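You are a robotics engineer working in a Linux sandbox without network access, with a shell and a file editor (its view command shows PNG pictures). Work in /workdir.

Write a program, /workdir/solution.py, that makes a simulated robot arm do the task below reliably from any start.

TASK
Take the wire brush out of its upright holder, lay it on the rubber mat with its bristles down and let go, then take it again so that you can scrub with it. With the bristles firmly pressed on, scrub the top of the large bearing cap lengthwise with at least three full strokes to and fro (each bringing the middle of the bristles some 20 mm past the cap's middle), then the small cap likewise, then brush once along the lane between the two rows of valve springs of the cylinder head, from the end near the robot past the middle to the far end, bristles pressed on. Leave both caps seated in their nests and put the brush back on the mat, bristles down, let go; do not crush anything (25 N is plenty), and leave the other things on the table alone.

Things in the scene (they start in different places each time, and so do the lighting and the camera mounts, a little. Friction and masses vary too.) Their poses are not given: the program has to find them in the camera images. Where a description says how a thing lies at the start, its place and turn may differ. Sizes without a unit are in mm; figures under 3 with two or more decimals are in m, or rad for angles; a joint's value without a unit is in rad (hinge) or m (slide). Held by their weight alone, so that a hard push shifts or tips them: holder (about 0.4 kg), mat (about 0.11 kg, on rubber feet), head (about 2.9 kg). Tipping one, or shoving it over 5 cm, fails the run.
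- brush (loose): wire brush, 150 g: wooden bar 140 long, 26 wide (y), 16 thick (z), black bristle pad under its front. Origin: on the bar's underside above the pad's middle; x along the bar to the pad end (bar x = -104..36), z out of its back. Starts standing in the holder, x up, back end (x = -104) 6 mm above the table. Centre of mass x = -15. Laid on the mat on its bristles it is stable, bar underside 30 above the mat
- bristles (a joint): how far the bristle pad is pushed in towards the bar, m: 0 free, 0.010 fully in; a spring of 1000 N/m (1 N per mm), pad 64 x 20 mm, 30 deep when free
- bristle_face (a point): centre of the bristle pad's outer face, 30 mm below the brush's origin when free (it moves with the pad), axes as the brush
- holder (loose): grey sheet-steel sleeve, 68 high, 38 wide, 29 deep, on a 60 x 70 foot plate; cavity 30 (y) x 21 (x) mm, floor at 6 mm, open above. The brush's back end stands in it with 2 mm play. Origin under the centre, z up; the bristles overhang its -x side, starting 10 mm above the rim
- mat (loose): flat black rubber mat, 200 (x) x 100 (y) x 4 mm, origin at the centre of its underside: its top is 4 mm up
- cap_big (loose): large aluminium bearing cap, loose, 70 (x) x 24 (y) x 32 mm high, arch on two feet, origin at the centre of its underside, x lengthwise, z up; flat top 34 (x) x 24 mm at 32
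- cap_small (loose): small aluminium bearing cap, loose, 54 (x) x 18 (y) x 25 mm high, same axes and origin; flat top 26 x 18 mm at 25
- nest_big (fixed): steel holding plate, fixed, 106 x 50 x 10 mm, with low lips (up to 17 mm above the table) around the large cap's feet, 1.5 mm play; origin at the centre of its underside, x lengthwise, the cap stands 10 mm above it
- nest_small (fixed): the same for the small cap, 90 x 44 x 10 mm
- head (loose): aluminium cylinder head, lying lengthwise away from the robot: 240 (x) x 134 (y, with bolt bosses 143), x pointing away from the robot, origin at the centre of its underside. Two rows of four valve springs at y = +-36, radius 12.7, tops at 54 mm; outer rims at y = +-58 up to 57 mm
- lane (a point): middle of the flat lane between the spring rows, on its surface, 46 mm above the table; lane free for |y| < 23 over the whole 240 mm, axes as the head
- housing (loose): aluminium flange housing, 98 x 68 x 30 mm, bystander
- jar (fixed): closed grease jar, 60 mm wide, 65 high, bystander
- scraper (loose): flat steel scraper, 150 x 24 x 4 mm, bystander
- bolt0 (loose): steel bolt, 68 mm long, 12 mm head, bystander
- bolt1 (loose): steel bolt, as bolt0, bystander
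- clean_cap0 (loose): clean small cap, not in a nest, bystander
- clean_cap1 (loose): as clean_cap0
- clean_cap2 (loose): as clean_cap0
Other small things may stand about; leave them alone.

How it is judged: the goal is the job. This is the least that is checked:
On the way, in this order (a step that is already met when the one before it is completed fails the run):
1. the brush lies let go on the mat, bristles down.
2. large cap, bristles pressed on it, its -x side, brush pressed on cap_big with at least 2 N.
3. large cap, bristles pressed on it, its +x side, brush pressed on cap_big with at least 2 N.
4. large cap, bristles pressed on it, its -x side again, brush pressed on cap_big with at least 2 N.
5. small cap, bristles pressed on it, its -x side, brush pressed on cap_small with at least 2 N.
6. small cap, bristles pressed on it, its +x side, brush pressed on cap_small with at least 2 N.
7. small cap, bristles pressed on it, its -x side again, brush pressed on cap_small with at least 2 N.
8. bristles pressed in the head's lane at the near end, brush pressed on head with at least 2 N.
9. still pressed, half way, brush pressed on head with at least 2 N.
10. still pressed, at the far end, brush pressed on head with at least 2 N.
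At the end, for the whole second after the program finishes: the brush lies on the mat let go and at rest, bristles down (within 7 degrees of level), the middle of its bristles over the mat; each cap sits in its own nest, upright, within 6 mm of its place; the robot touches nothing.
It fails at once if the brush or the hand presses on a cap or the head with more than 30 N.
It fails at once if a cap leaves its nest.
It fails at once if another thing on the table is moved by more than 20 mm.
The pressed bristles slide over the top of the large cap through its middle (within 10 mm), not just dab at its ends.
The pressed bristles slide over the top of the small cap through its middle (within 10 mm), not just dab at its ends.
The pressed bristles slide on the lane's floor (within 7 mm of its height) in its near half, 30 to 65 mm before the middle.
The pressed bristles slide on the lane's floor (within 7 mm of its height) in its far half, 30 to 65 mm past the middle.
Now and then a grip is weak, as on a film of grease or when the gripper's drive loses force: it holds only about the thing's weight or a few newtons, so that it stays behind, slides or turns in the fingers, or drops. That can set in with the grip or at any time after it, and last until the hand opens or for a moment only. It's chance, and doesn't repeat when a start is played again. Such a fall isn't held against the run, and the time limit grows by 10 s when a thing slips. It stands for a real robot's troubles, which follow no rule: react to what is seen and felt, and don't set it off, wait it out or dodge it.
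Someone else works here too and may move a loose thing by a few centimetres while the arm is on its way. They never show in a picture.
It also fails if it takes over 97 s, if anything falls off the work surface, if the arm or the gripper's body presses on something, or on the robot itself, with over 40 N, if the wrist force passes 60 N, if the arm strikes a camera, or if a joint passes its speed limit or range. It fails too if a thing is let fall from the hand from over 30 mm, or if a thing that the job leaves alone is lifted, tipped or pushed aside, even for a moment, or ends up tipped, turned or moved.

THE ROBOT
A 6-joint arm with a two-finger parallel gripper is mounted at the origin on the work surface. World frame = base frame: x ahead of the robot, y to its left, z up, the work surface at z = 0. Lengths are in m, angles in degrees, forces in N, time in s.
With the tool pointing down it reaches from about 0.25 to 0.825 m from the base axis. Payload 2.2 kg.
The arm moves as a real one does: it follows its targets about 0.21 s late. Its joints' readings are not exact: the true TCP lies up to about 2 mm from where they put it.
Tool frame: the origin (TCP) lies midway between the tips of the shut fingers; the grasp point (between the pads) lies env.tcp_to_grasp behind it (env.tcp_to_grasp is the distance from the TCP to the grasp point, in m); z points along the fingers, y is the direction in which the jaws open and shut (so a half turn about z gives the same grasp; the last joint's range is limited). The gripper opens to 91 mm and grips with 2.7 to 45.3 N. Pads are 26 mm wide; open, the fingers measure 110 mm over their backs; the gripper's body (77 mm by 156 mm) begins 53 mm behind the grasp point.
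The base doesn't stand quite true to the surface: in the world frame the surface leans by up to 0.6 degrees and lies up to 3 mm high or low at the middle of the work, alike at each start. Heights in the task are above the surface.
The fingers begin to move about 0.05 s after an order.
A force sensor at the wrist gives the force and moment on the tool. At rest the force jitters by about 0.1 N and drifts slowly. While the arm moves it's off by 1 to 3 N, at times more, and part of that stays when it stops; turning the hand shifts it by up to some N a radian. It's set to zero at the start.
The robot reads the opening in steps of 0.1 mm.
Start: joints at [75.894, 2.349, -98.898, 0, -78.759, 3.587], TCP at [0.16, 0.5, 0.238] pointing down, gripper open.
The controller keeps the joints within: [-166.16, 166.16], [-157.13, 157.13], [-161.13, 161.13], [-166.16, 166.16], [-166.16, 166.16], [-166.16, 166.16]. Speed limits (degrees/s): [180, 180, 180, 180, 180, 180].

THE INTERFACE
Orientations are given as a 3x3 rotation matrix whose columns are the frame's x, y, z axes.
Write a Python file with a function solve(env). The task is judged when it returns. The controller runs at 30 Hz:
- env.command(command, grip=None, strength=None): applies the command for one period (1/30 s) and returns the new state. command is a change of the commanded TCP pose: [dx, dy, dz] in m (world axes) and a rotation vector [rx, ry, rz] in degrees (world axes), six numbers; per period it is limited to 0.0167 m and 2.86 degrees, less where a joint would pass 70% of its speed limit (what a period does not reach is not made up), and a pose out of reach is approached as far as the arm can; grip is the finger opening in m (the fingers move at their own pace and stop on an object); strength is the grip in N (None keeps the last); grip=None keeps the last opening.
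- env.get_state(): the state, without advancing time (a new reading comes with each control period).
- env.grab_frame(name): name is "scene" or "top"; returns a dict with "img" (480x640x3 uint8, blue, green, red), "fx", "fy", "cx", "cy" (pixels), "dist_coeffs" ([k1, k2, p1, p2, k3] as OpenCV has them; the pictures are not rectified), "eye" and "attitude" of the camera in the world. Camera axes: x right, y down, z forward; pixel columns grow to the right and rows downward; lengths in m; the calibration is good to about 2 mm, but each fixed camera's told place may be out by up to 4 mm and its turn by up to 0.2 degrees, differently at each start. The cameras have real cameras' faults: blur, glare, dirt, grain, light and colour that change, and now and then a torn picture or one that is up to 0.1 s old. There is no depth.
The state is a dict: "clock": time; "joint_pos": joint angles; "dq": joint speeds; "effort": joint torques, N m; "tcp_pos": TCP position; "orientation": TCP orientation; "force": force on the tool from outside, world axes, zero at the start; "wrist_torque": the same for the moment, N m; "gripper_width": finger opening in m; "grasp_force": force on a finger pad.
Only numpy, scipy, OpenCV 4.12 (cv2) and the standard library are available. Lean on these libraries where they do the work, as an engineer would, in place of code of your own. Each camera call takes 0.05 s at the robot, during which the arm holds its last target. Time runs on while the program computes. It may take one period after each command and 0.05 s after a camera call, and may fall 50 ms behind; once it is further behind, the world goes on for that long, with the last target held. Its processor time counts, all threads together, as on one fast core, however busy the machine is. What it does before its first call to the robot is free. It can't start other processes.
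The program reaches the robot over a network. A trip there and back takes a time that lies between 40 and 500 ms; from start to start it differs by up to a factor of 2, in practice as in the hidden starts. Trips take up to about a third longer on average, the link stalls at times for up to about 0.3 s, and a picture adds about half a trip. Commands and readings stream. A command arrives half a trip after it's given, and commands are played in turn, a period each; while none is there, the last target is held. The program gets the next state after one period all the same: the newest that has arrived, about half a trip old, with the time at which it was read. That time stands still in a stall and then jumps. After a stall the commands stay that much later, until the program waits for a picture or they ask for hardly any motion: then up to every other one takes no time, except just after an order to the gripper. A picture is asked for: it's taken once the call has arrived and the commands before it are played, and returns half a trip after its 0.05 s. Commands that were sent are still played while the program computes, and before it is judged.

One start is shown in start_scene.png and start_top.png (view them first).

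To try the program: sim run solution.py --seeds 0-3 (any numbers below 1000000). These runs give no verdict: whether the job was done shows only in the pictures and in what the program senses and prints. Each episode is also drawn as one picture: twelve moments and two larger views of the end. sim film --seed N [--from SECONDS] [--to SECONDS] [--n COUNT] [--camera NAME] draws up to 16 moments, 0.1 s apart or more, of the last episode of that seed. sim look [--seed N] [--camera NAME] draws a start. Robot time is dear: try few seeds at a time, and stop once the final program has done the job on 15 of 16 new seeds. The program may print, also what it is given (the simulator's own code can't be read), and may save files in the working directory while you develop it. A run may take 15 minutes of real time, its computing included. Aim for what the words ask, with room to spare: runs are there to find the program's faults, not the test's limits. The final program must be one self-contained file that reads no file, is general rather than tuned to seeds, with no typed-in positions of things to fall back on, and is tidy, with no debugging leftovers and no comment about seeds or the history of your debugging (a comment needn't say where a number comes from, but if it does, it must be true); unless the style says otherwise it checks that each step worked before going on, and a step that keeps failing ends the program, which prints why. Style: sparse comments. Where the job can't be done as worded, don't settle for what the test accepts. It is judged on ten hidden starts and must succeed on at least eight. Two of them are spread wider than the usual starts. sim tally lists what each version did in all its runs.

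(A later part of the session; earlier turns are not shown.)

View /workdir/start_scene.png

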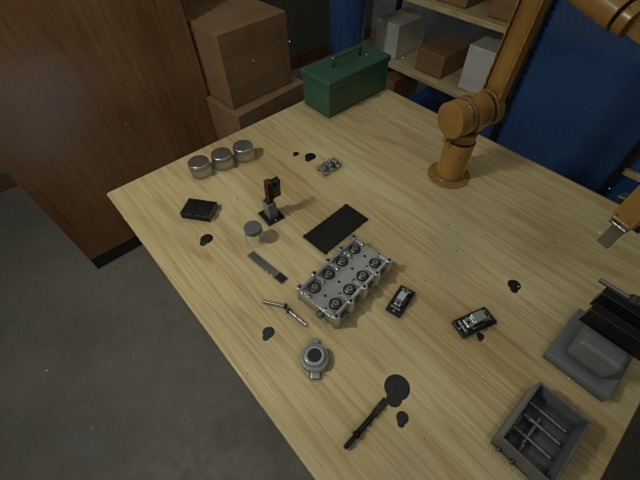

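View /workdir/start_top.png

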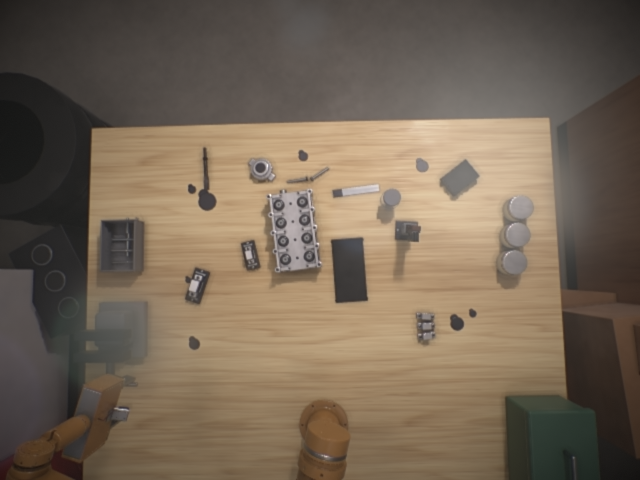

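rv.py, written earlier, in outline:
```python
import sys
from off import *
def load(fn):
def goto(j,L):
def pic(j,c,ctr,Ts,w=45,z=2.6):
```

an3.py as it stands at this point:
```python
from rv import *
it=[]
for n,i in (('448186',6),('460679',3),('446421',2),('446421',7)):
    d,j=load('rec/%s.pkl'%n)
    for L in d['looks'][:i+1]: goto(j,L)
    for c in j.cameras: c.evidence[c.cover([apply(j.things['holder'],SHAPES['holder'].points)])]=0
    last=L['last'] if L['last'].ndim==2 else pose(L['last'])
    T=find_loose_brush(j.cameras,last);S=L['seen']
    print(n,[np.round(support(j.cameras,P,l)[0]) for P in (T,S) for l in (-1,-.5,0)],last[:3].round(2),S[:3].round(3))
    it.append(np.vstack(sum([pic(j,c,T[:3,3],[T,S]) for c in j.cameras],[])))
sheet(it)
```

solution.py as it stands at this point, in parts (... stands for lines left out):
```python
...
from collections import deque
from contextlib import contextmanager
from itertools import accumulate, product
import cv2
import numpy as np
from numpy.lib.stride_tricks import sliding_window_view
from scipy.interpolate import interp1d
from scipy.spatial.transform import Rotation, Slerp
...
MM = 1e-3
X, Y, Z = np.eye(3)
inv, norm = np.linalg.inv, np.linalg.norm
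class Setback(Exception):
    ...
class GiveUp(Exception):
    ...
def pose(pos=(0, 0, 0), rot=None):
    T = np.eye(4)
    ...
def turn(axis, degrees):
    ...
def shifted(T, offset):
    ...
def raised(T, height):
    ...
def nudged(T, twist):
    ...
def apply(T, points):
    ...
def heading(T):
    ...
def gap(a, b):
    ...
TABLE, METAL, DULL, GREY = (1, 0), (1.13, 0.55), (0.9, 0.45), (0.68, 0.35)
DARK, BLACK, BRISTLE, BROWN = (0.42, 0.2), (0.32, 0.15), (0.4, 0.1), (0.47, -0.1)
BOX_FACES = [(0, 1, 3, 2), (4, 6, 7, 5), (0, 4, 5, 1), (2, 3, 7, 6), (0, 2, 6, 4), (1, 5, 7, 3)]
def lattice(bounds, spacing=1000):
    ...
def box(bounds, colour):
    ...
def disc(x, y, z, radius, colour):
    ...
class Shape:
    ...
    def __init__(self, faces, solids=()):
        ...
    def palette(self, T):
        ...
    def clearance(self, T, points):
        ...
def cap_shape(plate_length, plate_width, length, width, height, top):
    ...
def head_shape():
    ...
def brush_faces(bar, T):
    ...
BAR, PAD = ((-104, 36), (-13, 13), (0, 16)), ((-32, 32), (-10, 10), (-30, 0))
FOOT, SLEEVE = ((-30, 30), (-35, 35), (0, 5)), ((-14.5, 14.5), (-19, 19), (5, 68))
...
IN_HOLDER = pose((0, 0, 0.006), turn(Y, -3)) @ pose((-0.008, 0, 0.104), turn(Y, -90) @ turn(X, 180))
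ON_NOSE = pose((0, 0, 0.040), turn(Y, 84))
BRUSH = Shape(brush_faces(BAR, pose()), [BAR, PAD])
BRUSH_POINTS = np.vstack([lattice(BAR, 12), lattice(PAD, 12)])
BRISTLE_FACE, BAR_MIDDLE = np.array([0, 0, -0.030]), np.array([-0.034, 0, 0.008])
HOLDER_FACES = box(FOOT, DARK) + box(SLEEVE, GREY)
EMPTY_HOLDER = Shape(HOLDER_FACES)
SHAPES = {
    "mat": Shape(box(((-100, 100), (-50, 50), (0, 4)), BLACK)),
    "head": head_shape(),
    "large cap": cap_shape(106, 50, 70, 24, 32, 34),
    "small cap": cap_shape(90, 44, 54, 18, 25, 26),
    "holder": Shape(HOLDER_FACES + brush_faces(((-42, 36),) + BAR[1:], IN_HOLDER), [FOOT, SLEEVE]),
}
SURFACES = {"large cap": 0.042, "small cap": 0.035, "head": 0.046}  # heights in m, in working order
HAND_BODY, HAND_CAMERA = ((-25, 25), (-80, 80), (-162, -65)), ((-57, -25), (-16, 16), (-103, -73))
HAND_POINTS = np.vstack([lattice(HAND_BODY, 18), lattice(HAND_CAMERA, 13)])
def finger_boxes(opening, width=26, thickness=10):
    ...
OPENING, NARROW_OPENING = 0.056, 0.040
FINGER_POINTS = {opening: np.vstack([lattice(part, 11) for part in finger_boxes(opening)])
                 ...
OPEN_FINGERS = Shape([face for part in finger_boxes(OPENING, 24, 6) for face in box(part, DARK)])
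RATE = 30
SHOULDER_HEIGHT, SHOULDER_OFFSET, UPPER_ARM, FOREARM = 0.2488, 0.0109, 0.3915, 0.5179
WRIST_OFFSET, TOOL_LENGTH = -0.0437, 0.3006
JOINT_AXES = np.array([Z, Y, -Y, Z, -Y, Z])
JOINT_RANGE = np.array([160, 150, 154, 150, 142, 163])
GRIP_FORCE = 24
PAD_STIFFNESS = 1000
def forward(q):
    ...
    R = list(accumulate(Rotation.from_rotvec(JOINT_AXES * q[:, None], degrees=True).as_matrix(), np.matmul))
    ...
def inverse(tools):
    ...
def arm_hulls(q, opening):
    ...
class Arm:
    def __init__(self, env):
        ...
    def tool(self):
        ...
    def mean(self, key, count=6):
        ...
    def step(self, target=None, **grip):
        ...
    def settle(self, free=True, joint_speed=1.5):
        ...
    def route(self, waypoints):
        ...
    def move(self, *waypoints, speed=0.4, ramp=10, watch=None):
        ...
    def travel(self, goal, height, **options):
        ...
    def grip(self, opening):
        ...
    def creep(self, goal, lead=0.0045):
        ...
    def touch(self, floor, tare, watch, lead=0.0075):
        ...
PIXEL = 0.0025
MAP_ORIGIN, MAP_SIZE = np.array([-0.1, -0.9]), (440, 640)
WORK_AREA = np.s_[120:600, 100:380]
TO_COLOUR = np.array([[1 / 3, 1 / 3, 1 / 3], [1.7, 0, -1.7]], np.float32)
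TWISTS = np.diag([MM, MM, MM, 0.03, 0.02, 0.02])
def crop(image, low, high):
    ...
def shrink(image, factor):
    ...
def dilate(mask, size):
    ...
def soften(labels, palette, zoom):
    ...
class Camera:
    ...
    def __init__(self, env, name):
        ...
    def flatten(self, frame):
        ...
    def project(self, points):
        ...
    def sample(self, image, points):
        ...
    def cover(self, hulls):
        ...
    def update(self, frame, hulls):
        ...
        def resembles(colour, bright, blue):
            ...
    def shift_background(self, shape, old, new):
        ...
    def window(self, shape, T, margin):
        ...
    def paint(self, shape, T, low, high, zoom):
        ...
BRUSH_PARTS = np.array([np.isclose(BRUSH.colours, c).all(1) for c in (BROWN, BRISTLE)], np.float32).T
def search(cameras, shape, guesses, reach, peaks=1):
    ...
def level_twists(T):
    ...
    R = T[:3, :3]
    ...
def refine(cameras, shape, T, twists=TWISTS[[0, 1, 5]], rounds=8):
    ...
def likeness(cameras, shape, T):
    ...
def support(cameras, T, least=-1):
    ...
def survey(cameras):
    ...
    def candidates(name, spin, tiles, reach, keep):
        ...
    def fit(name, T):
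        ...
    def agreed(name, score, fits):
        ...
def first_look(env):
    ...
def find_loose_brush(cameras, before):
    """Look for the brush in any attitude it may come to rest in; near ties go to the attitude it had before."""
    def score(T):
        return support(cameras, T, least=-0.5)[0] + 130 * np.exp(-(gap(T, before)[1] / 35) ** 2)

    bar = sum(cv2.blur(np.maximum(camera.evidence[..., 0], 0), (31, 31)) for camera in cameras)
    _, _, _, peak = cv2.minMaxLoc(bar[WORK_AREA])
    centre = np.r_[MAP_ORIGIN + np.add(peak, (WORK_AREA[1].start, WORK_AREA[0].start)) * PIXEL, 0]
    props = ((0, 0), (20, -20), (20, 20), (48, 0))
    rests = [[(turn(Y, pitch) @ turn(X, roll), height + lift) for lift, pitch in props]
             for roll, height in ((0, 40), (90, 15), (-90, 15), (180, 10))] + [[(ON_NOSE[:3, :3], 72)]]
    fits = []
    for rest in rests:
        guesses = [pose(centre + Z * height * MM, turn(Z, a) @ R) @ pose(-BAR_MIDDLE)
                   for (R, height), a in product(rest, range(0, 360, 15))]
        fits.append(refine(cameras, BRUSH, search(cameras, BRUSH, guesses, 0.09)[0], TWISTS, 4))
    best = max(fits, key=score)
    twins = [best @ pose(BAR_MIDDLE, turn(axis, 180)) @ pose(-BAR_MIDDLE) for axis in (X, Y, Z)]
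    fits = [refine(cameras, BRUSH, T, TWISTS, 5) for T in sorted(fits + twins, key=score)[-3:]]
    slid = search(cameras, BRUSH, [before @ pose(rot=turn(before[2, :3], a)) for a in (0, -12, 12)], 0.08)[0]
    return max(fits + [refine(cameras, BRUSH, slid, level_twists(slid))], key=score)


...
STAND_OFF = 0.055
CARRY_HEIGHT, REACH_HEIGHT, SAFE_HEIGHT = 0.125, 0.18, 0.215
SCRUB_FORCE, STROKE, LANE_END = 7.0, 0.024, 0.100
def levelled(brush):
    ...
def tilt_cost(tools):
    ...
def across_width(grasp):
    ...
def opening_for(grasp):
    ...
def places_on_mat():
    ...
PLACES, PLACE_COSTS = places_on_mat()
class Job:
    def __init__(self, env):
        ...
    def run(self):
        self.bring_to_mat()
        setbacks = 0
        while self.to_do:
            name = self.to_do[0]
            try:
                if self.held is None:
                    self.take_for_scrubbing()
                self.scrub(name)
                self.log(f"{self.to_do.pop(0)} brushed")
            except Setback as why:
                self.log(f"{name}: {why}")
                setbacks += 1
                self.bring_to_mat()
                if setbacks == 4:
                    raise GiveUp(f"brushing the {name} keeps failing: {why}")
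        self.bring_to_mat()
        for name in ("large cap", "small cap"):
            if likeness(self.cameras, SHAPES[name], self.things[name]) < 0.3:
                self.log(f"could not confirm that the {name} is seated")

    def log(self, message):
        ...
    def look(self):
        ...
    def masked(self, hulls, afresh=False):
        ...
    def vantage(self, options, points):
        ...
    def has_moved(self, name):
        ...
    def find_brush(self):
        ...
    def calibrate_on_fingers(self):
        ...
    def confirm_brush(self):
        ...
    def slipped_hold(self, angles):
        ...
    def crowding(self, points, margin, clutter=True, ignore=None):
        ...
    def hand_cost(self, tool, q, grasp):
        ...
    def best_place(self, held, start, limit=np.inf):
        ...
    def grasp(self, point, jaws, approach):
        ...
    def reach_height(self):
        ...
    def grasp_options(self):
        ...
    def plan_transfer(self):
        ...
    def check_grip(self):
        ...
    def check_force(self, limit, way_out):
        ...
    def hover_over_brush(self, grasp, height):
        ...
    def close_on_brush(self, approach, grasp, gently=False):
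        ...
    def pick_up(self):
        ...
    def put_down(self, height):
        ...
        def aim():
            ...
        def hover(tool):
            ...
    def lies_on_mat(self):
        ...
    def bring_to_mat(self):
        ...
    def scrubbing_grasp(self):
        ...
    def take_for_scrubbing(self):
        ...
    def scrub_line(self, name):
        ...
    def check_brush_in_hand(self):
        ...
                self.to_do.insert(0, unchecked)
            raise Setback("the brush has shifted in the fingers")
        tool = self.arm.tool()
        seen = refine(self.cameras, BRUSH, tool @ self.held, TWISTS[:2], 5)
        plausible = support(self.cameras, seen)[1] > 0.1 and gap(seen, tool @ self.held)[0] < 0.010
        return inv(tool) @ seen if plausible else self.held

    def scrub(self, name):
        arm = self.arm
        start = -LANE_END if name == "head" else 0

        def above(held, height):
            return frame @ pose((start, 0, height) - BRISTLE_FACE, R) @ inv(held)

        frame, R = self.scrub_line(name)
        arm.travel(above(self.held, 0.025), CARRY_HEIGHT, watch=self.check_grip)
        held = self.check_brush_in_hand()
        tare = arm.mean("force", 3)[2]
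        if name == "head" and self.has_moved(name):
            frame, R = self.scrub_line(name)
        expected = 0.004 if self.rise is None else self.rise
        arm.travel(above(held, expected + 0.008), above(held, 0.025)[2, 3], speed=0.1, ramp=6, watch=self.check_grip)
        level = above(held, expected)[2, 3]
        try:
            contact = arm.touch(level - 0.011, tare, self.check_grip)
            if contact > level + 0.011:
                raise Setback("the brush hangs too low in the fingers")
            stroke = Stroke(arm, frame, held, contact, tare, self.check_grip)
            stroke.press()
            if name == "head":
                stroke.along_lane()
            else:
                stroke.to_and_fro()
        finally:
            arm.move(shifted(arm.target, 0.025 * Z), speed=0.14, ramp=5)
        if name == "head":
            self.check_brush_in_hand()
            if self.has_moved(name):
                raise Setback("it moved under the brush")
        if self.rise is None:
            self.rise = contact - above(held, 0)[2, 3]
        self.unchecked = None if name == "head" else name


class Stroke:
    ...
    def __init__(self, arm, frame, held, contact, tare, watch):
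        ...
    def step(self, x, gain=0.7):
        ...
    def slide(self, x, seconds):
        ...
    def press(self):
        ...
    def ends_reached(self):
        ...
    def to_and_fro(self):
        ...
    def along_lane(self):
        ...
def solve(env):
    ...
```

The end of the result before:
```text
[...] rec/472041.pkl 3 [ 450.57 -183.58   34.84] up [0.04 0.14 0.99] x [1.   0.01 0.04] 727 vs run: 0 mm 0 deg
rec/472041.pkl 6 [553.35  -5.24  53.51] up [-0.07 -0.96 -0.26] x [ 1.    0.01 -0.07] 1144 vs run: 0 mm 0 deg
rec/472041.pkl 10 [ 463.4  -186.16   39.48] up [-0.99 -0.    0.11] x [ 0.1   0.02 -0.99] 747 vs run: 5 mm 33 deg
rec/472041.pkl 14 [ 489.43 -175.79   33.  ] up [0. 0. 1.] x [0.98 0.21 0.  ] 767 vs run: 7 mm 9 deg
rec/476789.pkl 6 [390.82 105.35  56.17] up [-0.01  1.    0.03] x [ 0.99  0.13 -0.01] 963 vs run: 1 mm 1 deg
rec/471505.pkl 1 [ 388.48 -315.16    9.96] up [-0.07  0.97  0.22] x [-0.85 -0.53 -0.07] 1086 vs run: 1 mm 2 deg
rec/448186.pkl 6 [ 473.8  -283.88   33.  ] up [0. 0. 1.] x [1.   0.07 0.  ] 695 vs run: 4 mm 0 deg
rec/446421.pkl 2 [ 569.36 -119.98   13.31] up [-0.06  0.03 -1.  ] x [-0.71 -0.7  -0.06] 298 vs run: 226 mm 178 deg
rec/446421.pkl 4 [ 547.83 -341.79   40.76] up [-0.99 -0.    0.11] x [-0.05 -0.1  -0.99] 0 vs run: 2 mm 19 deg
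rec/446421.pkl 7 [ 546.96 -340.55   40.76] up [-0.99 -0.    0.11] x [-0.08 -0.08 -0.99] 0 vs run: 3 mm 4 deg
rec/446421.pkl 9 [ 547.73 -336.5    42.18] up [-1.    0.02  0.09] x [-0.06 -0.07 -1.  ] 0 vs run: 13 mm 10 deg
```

```bash
cd /workdir && export OMP_NUM_THREADS=1 OPENBLAS_NUM_THREADS=1 && python3 - <<'E'
s=open('solution.py').read()
s=s.replace("""        return support(cameras, T, least=-0.5)[0] + 130 * np.exp(-(gap(T, before)[1] / 35) ** 2)
""","""        favour = min(0.3 * support(cameras, T, least=0)[0], 130) * np.exp(-(gap(T, before)[1] / 35) ** 2)
        return support(cameras, T, least=-0.5)[0] + favour
""")
open('solution.py','w').write(s)
E
grep -n -A3 "def score" solution.py; cat solution.py dev.py inj2.py > t2.py; sim run t2.py --seeds 15
```

```text
606:    def score(T):
607-        favour = min(0.3 * support(cameras, T, least=0)[0], 130) * np.exp(-(gap(T, before)[1] / 35) ** 2)
608-        return support(cameras, T, least=-0.5)[0] + favour
609-
seed 15: ran (87.9 s, 8.12 s of it while the program computed)
  peaks (forces smoothed over 0.04 s; joint_speed as a share of its limit): {'wrist_N': 15.92, 'joint_speed': 0.55}
  printed:
                  calib [-1.  -5.4]
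      6.2 s     confirm [-0.   5.4  0. ] sup -896 -0.49
     13.1 s     hold sup 142 0.11
     14.7 s     touch 55.1 mm over floor, tare -1.3 load 14.8
     15.8 s  ## on its back
     18.6 s     found [ 568.4 -120.3   14.6] up [-0.04  0.02 -1.  ] sup -30 -0.02
     22.5 s     confirm [-0.  0.  0.] sup -26 -0.02
     31.5 s     hold sup -224 -0.33
     34.8 s     touch 39.4 mm over floor, tare -1.2 load 9.1
     40.5 s  the brush is not where it was
     43.1 s     found [594.7 -89.  113.7] up [ 1.   -0.05  0.05] sup 61 0.06
     46.5 s     confirm [-0.1 -0.   0.5] sup 95 0.09
     52.0 s  the fingers did not get a firm hold
     54.5 s     found [589.3 -92.9 113.7] up [ 1.   -0.05  0.05] sup 58 0.06
     57.8 s     confirm [ 0. -0. -0.] sup 78 0.07
     63.3 s  the fingers did not get a firm hold
     65.7 s     found [588.8 -90.7 113.7] up [ 1.   -0.05  0.05] sup 52 0.05
     69.3 s     confirm [ 0. -0.  0.] sup 69 0.07
     74.9 s  the fingers did not get a firm hold
     77.5 s     found [586.7 -90.  113.7] up [ 1.   -0.05  0.05] sup 75 0.07
     81.0 s     confirm [0. 0. 0.] sup 106 0.10
     86.5 s  the fingers did not get a firm hold
    stopped laying the brush on the mat keeps failing: the fingers did not get a firm hold
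    /workdir/rec/446421.pkl
seed 15 drawn, picture: /workdir/pics/film_58_15.png
1 run
```

```bash
cd /workdir && export OMP_NUM_THREADS=1 OPENBLAS_NUM_THREADS=1 && sim film --seed 15 --from 24 --to 43 --n 16; python3 rv.py 446421:2,3,4,5,6,7,8
```

View /workdir/t.png

View /workdir/pics/film_58_15.png

```text
picture: /workdir/pics/part_2_15.png
```

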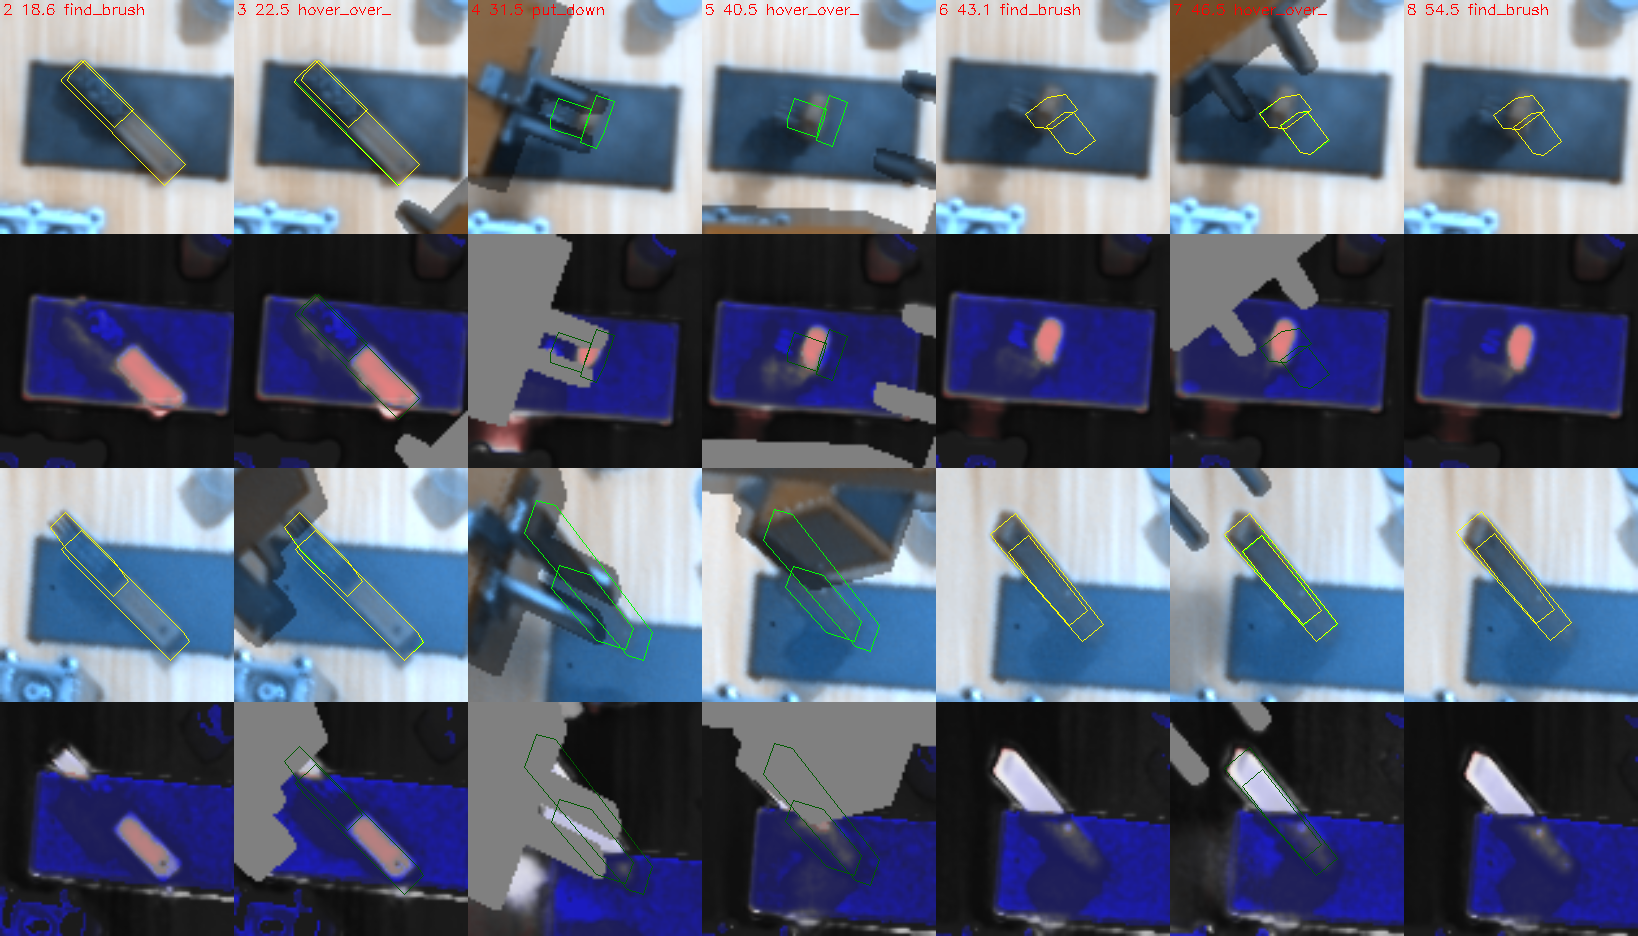

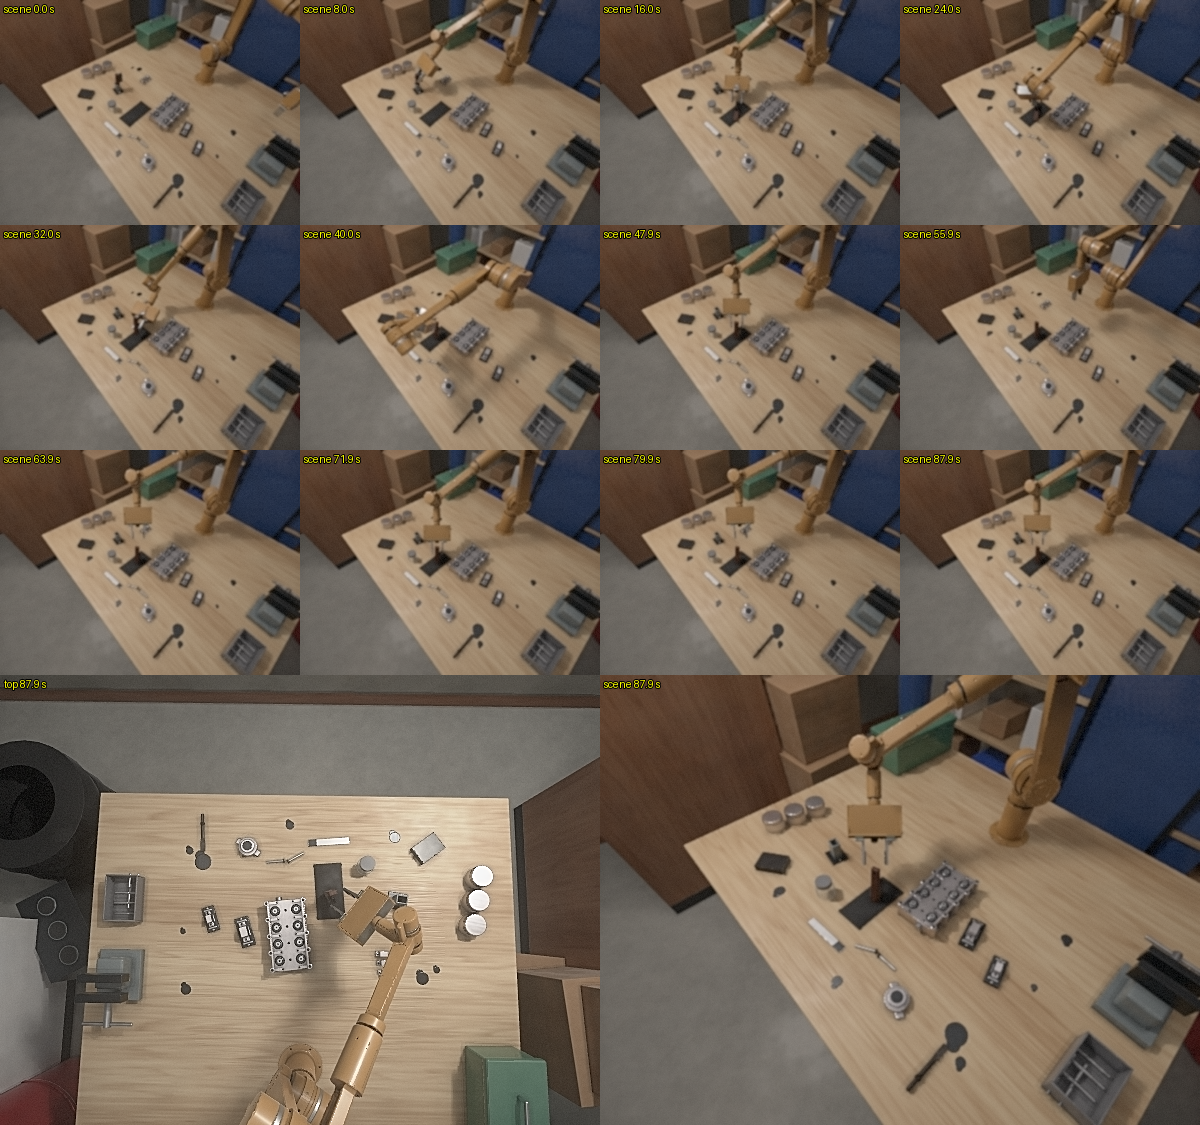

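```bash
cd /workdir && export OMP_NUM_THREADS=1 OPENBLAS_NUM_THREADS=1 && python3 - <<'E'
s=open('solution.py').read()
s=s.replace("""        return support(cameras, T, least=-0.5)[0] + favour
""","""        on_tail = T[2, 0] > 0.85
        return support(cameras, T, least=-0.5)[0] + favour - 1000 * on_tail
""")
open('solution.py','w').write(s)
s=open('an3.py').read()
s=s.replace("(('448186',6),('460679',3),('446421',2),('446421',7))","(('448186',6),('460679',3),('446421',2),('446421',6),('446421',8),('446421',10))").replace(",last[:3].round(2),S[:3].round(3))",",T[:3].round(3))")
open('an3.py','w').write(s)
E
python3 an3.py
```

View /workdir/t.png

```text
448186 [np.float32(329.0), np.float32(385.0), np.float32(695.0), np.float32(305.0), np.float32(363.0), np.float32(684.0)] [[ 1.   -0.07  0.    0.47]
 [ 0.07  1.    0.   -0.28]
 [ 0.    0.    1.    0.03]]
460679 [np.float32(127.0), np.float32(189.0), np.float32(502.0), np.float32(111.0), np.float32(171.0), np.float32(497.0)] [[ 1.   -0.03  0.    0.53]
 [ 0.03  1.    0.   -0.12]
 [ 0.    0.    1.    0.03]]
446421 [np.float32(-28.0), np.float32(23.0), np.float32(302.0), np.float32(-31.0), np.float32(22.0), np.float32(302.0)] [[-0.7  -0.71  0.03  0.57]
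 [-0.71  0.7   0.06 -0.12]
 [-0.06  0.03 -1.    0.01]]
446421 [np.float32(-47.0), np.float32(12.0), np.float32(253.0), np.float32(60.0), np.float32(102.0), np.float32(297.0)] [[ 0.01 -0.73  0.68  0.58]
 [-0.06  0.68  0.73 -0.11]
 [-1.   -0.05 -0.04  0.04]]
446421 [np.float32(-29.0), np.float32(20.0), np.float32(250.0), np.float32(56.0), np.float32(101.0), np.float32(306.0)] [[-0.    0.76 -0.65  0.59]
 [-0.09 -0.65 -0.76 -0.1 ]
 [-1.    0.06  0.07  0.04]]
446421 [np.float32(-38.0), np.float32(11.0), np.float32(247.0), np.float32(51.0), np.float32(93.0), np.float32(299.0)] [[-0.03  0.79 -0.62  0.58]
 [-0.1  -0.62 -0.78 -0.1 ]
 [-0.99  0.04  0.1   0.03]]
```

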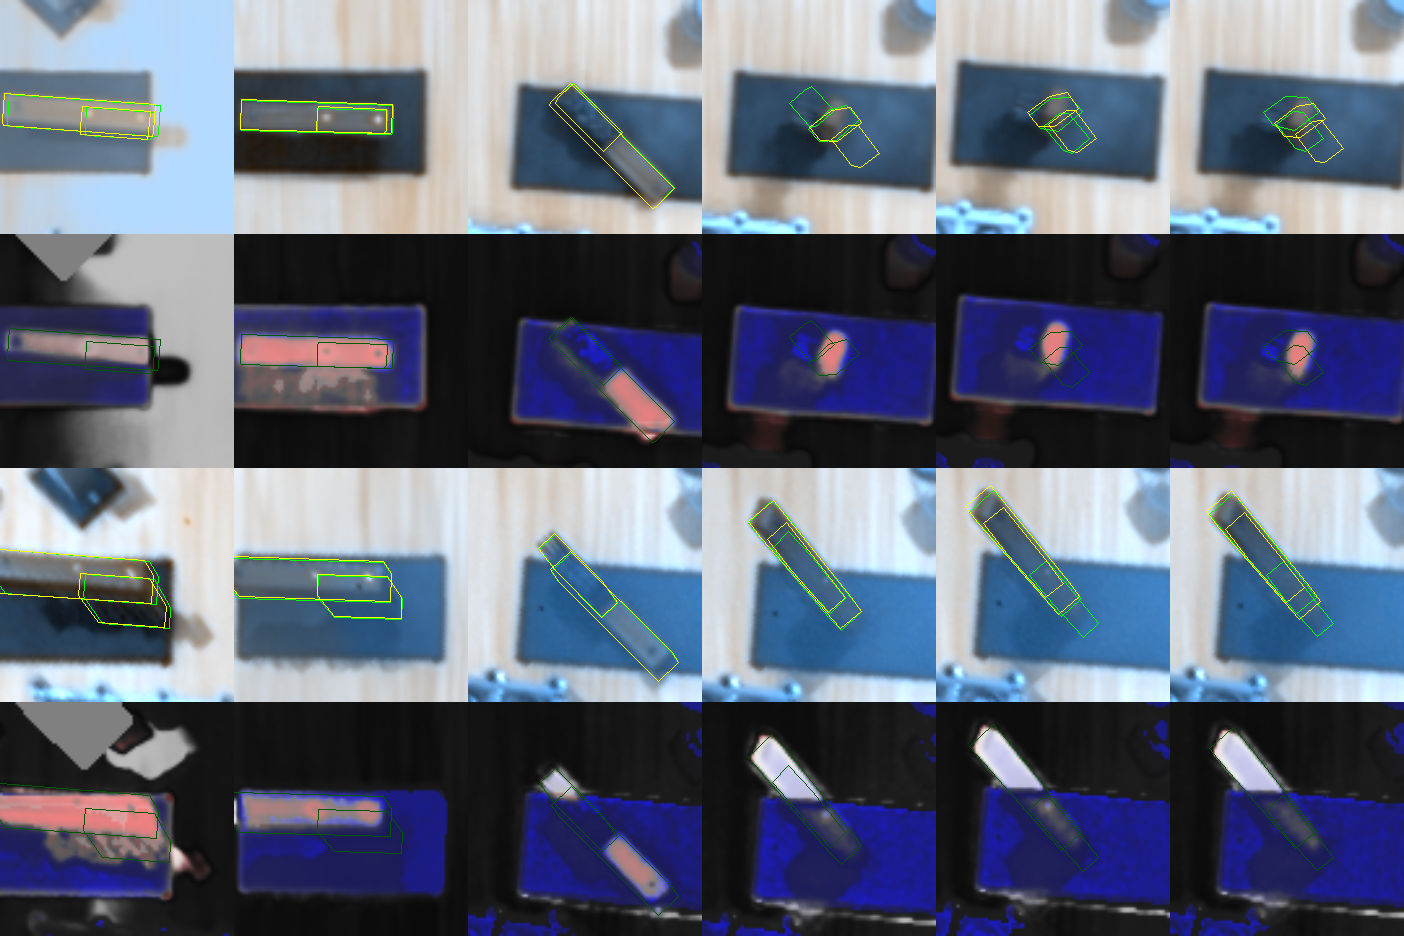

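```bash
cd /workdir && export OMP_NUM_THREADS=1 OPENBLAS_NUM_THREADS=1 && cat > an4.py <<'E'
from rv import *
it=[]
d,j=load('rec/446421.pkl')
for L in d['looks'][:7]: goto(j,L)
b=L['last'];C=j.cameras;print(b.round(3))
slid = search(C, BRUSH, [b @ pose(rot=turn(b[2, :3], a)) for a in (0, -12, 12)], 0.08)[0]
Ts=[b,slid,refine(C,BRUSH,slid,level_twists(slid)),refine(C,BRUSH,b,level_twists(b)),refine(C,BRUSH,b,level_twists(b)[:2]),refine(C,BRUSH,b,TWISTS)]
for T in Ts:
    print((T-b)[:3,3]*1e3,gap(T,b)[1],[np.round(support(C,T,l)[0]) for l in (-1,-.5,0)])
    it.append(np.vstack(sum([pic(j,c,b[:3,3],[T]) for c in C],[])))
sheet(it)
E
python3 an4.py
```

View /workdir/t.png

```text
[[ 0.1  -0.34  0.94  0.6 ]
 [ 0.04  0.94  0.34 -0.1 ]
 [-0.99 -0.    0.11  0.04]
 [ 0.    0.    0.    1.  ]]
[0. 0. 0.] 0.0 [np.float32(-469.0), np.float32(-311.0), np.float32(132.0)]
[-20.  -5.   0.] 11.999999999999996 [np.float32(-144.0), np.float32(-49.0), np.float32(283.0)]
[-15.18  -3.03   0.  ] 21.042493304914505 [np.float32(-114.0), np.float32(-27.0), np.float32(281.0)]
[-13.45  -0.84   0.  ] 28.19506629193693 [np.float32(-121.0), np.float32(-55.0), np.float32(269.0)]
[-14.43  -0.48   0.  ] 0.0 [np.float32(-148.0), np.float32(-59.0), np.float32(281.0)]
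[-14.84   1.86   6.  ] 36.28548112535215 [np.float32(-132.0), np.float32(-70.0), np.float32(238.0)]
```

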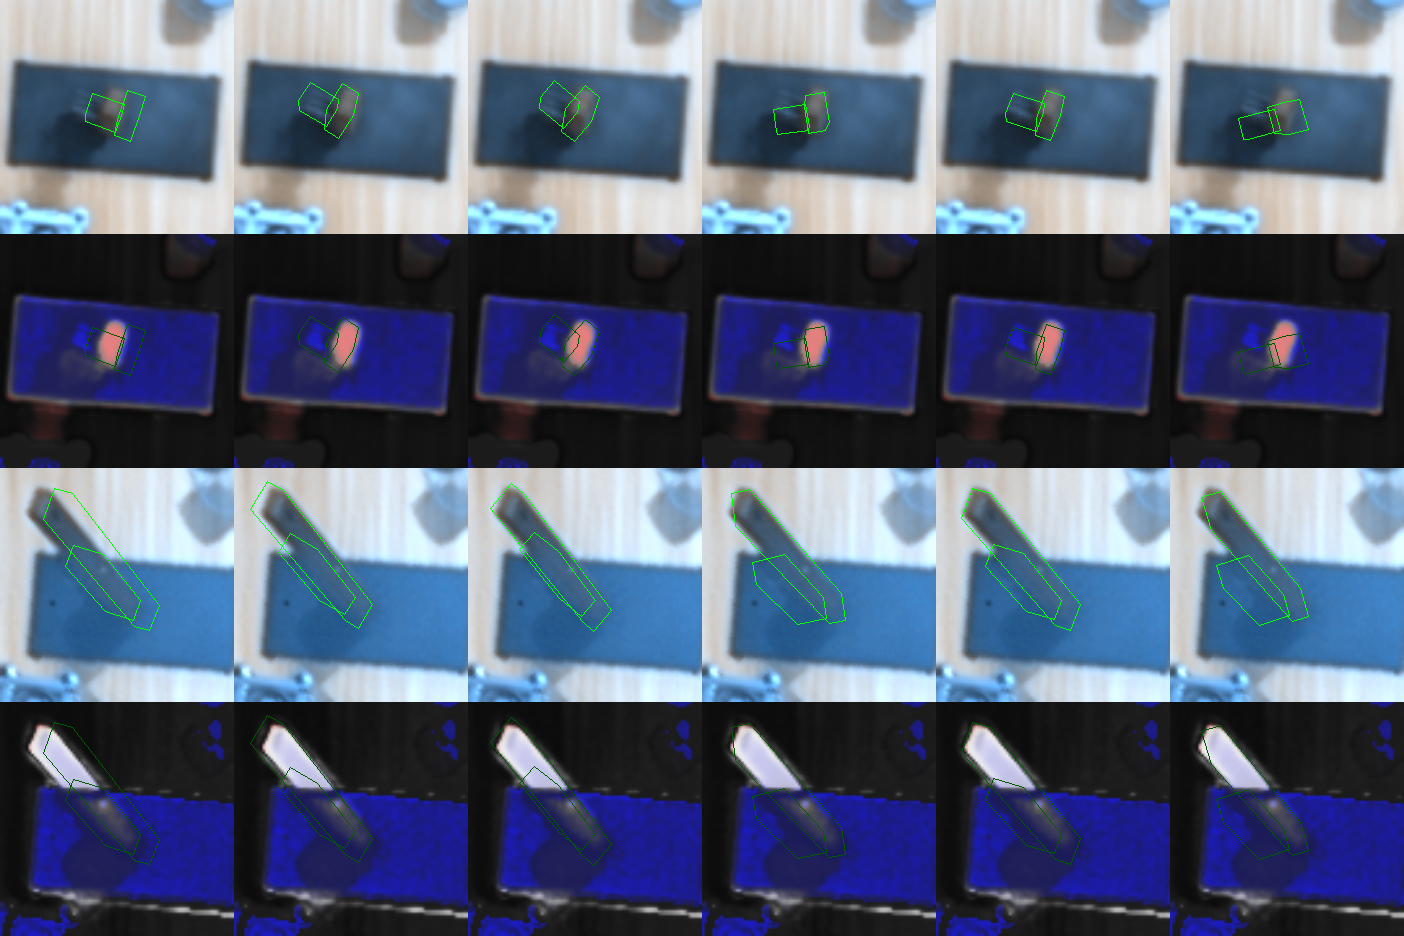

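```bash
cd /workdir && export OMP_NUM_THREADS=1 OPENBLAS_NUM_THREADS=1 && python3 - <<'E'
s=open('solution.py').read()
s=s.replace("""    return max(fits + [refine(cameras, BRUSH, slid, level_twists(slid))], key=score)
""","""    best = max(fits + [refine(cameras, BRUSH, slid, level_twists(slid))], key=score)
    if max(best[2, 0], before[2, 0]) < -0.97:  # still on its nose, where its turn hardly shows
        moved = apply(best, BAR_MIDDLE) - apply(before, BAR_MIDDLE)
        return refine(cameras, BRUSH, shifted(before, moved * (1, 1, 0)), level_twists(before)[:2])
    return best
""")
s=s.replace("""                self.scrub(name)
                self.log(f"{self.to_do.pop(0)} brushed")""","""                force = self.scrub(name)
                self.log(f"{self.to_do.pop(0)} brushed, pressing with {force:.1f} N")""")
s=s.replace("""    def scrub(self, name):
        arm = self.arm
""","""    def scrub(self, name):
        \"\"\"Brush one surface; return the mean force it was pressed with.\"\"\"
        arm = self.arm
""")
s=s.replace("""        self.unchecked = None if name == "head" else name
""","""        self.unchecked = None if name == "head" else name
        return np.mean([load for _, load in stroke.track])
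""")
open('solution.py','w').write(s)
E
awk 'length>120' solution.py; cat solution.py dev.py inj2.py > t2.py; sim run t2.py --seeds 15
```

```text
seed 15: ran (63.15 s, 7.27 s of it while the program computed)
  peaks (forces smoothed over 0.04 s; joint_speed as a share of its limit): {'wrist_N': 14.93, 'joint_speed': 0.55}
  printed:
                  calib [-0.9 -5.3]
      7.6 s     confirm [-0.   5.4  0. ] sup -892 -0.49
     14.3 s     hold sup 131 0.10
     16.1 s     touch 54.5 mm over floor, tare -1.4 load 14.2
     17.1 s  ## on its back
     19.9 s  cannot see the brush
     22.1 s     found [ 568.7 -119.4   13.6] up [-0.06  0.04 -1.  ] sup -30 -0.02
     25.8 s     confirm [ 0.6  0.1 -0. ] sup -44 -0.03
     34.9 s     hold sup -218 -0.30
     38.2 s     touch 39.3 mm over floor, tare -1.2 load 8.8
     43.8 s  the brush is not where it was
     46.3 s     found [583.1 -98.7  40.2] up [-0.99  0.    0.11] sup -156 -0.12
     49.9 s     confirm [-0.3 -0.6 -1.1] sup -213 -0.25
     56.3 s     hold sup -19 -0.03
     58.7 s     touch 31.6 mm over floor, tare -1.0 load 4.9
     61.7 s     confirm [-1.9 -0.4  0. ] sup -133 -0.07
     61.7 s  brush on the mat
    stopped ## recovered
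    /workdir/rec/446421.pkl
seed 15 drawn, picture: /workdir/pics/film_59_15.png
1 run
```

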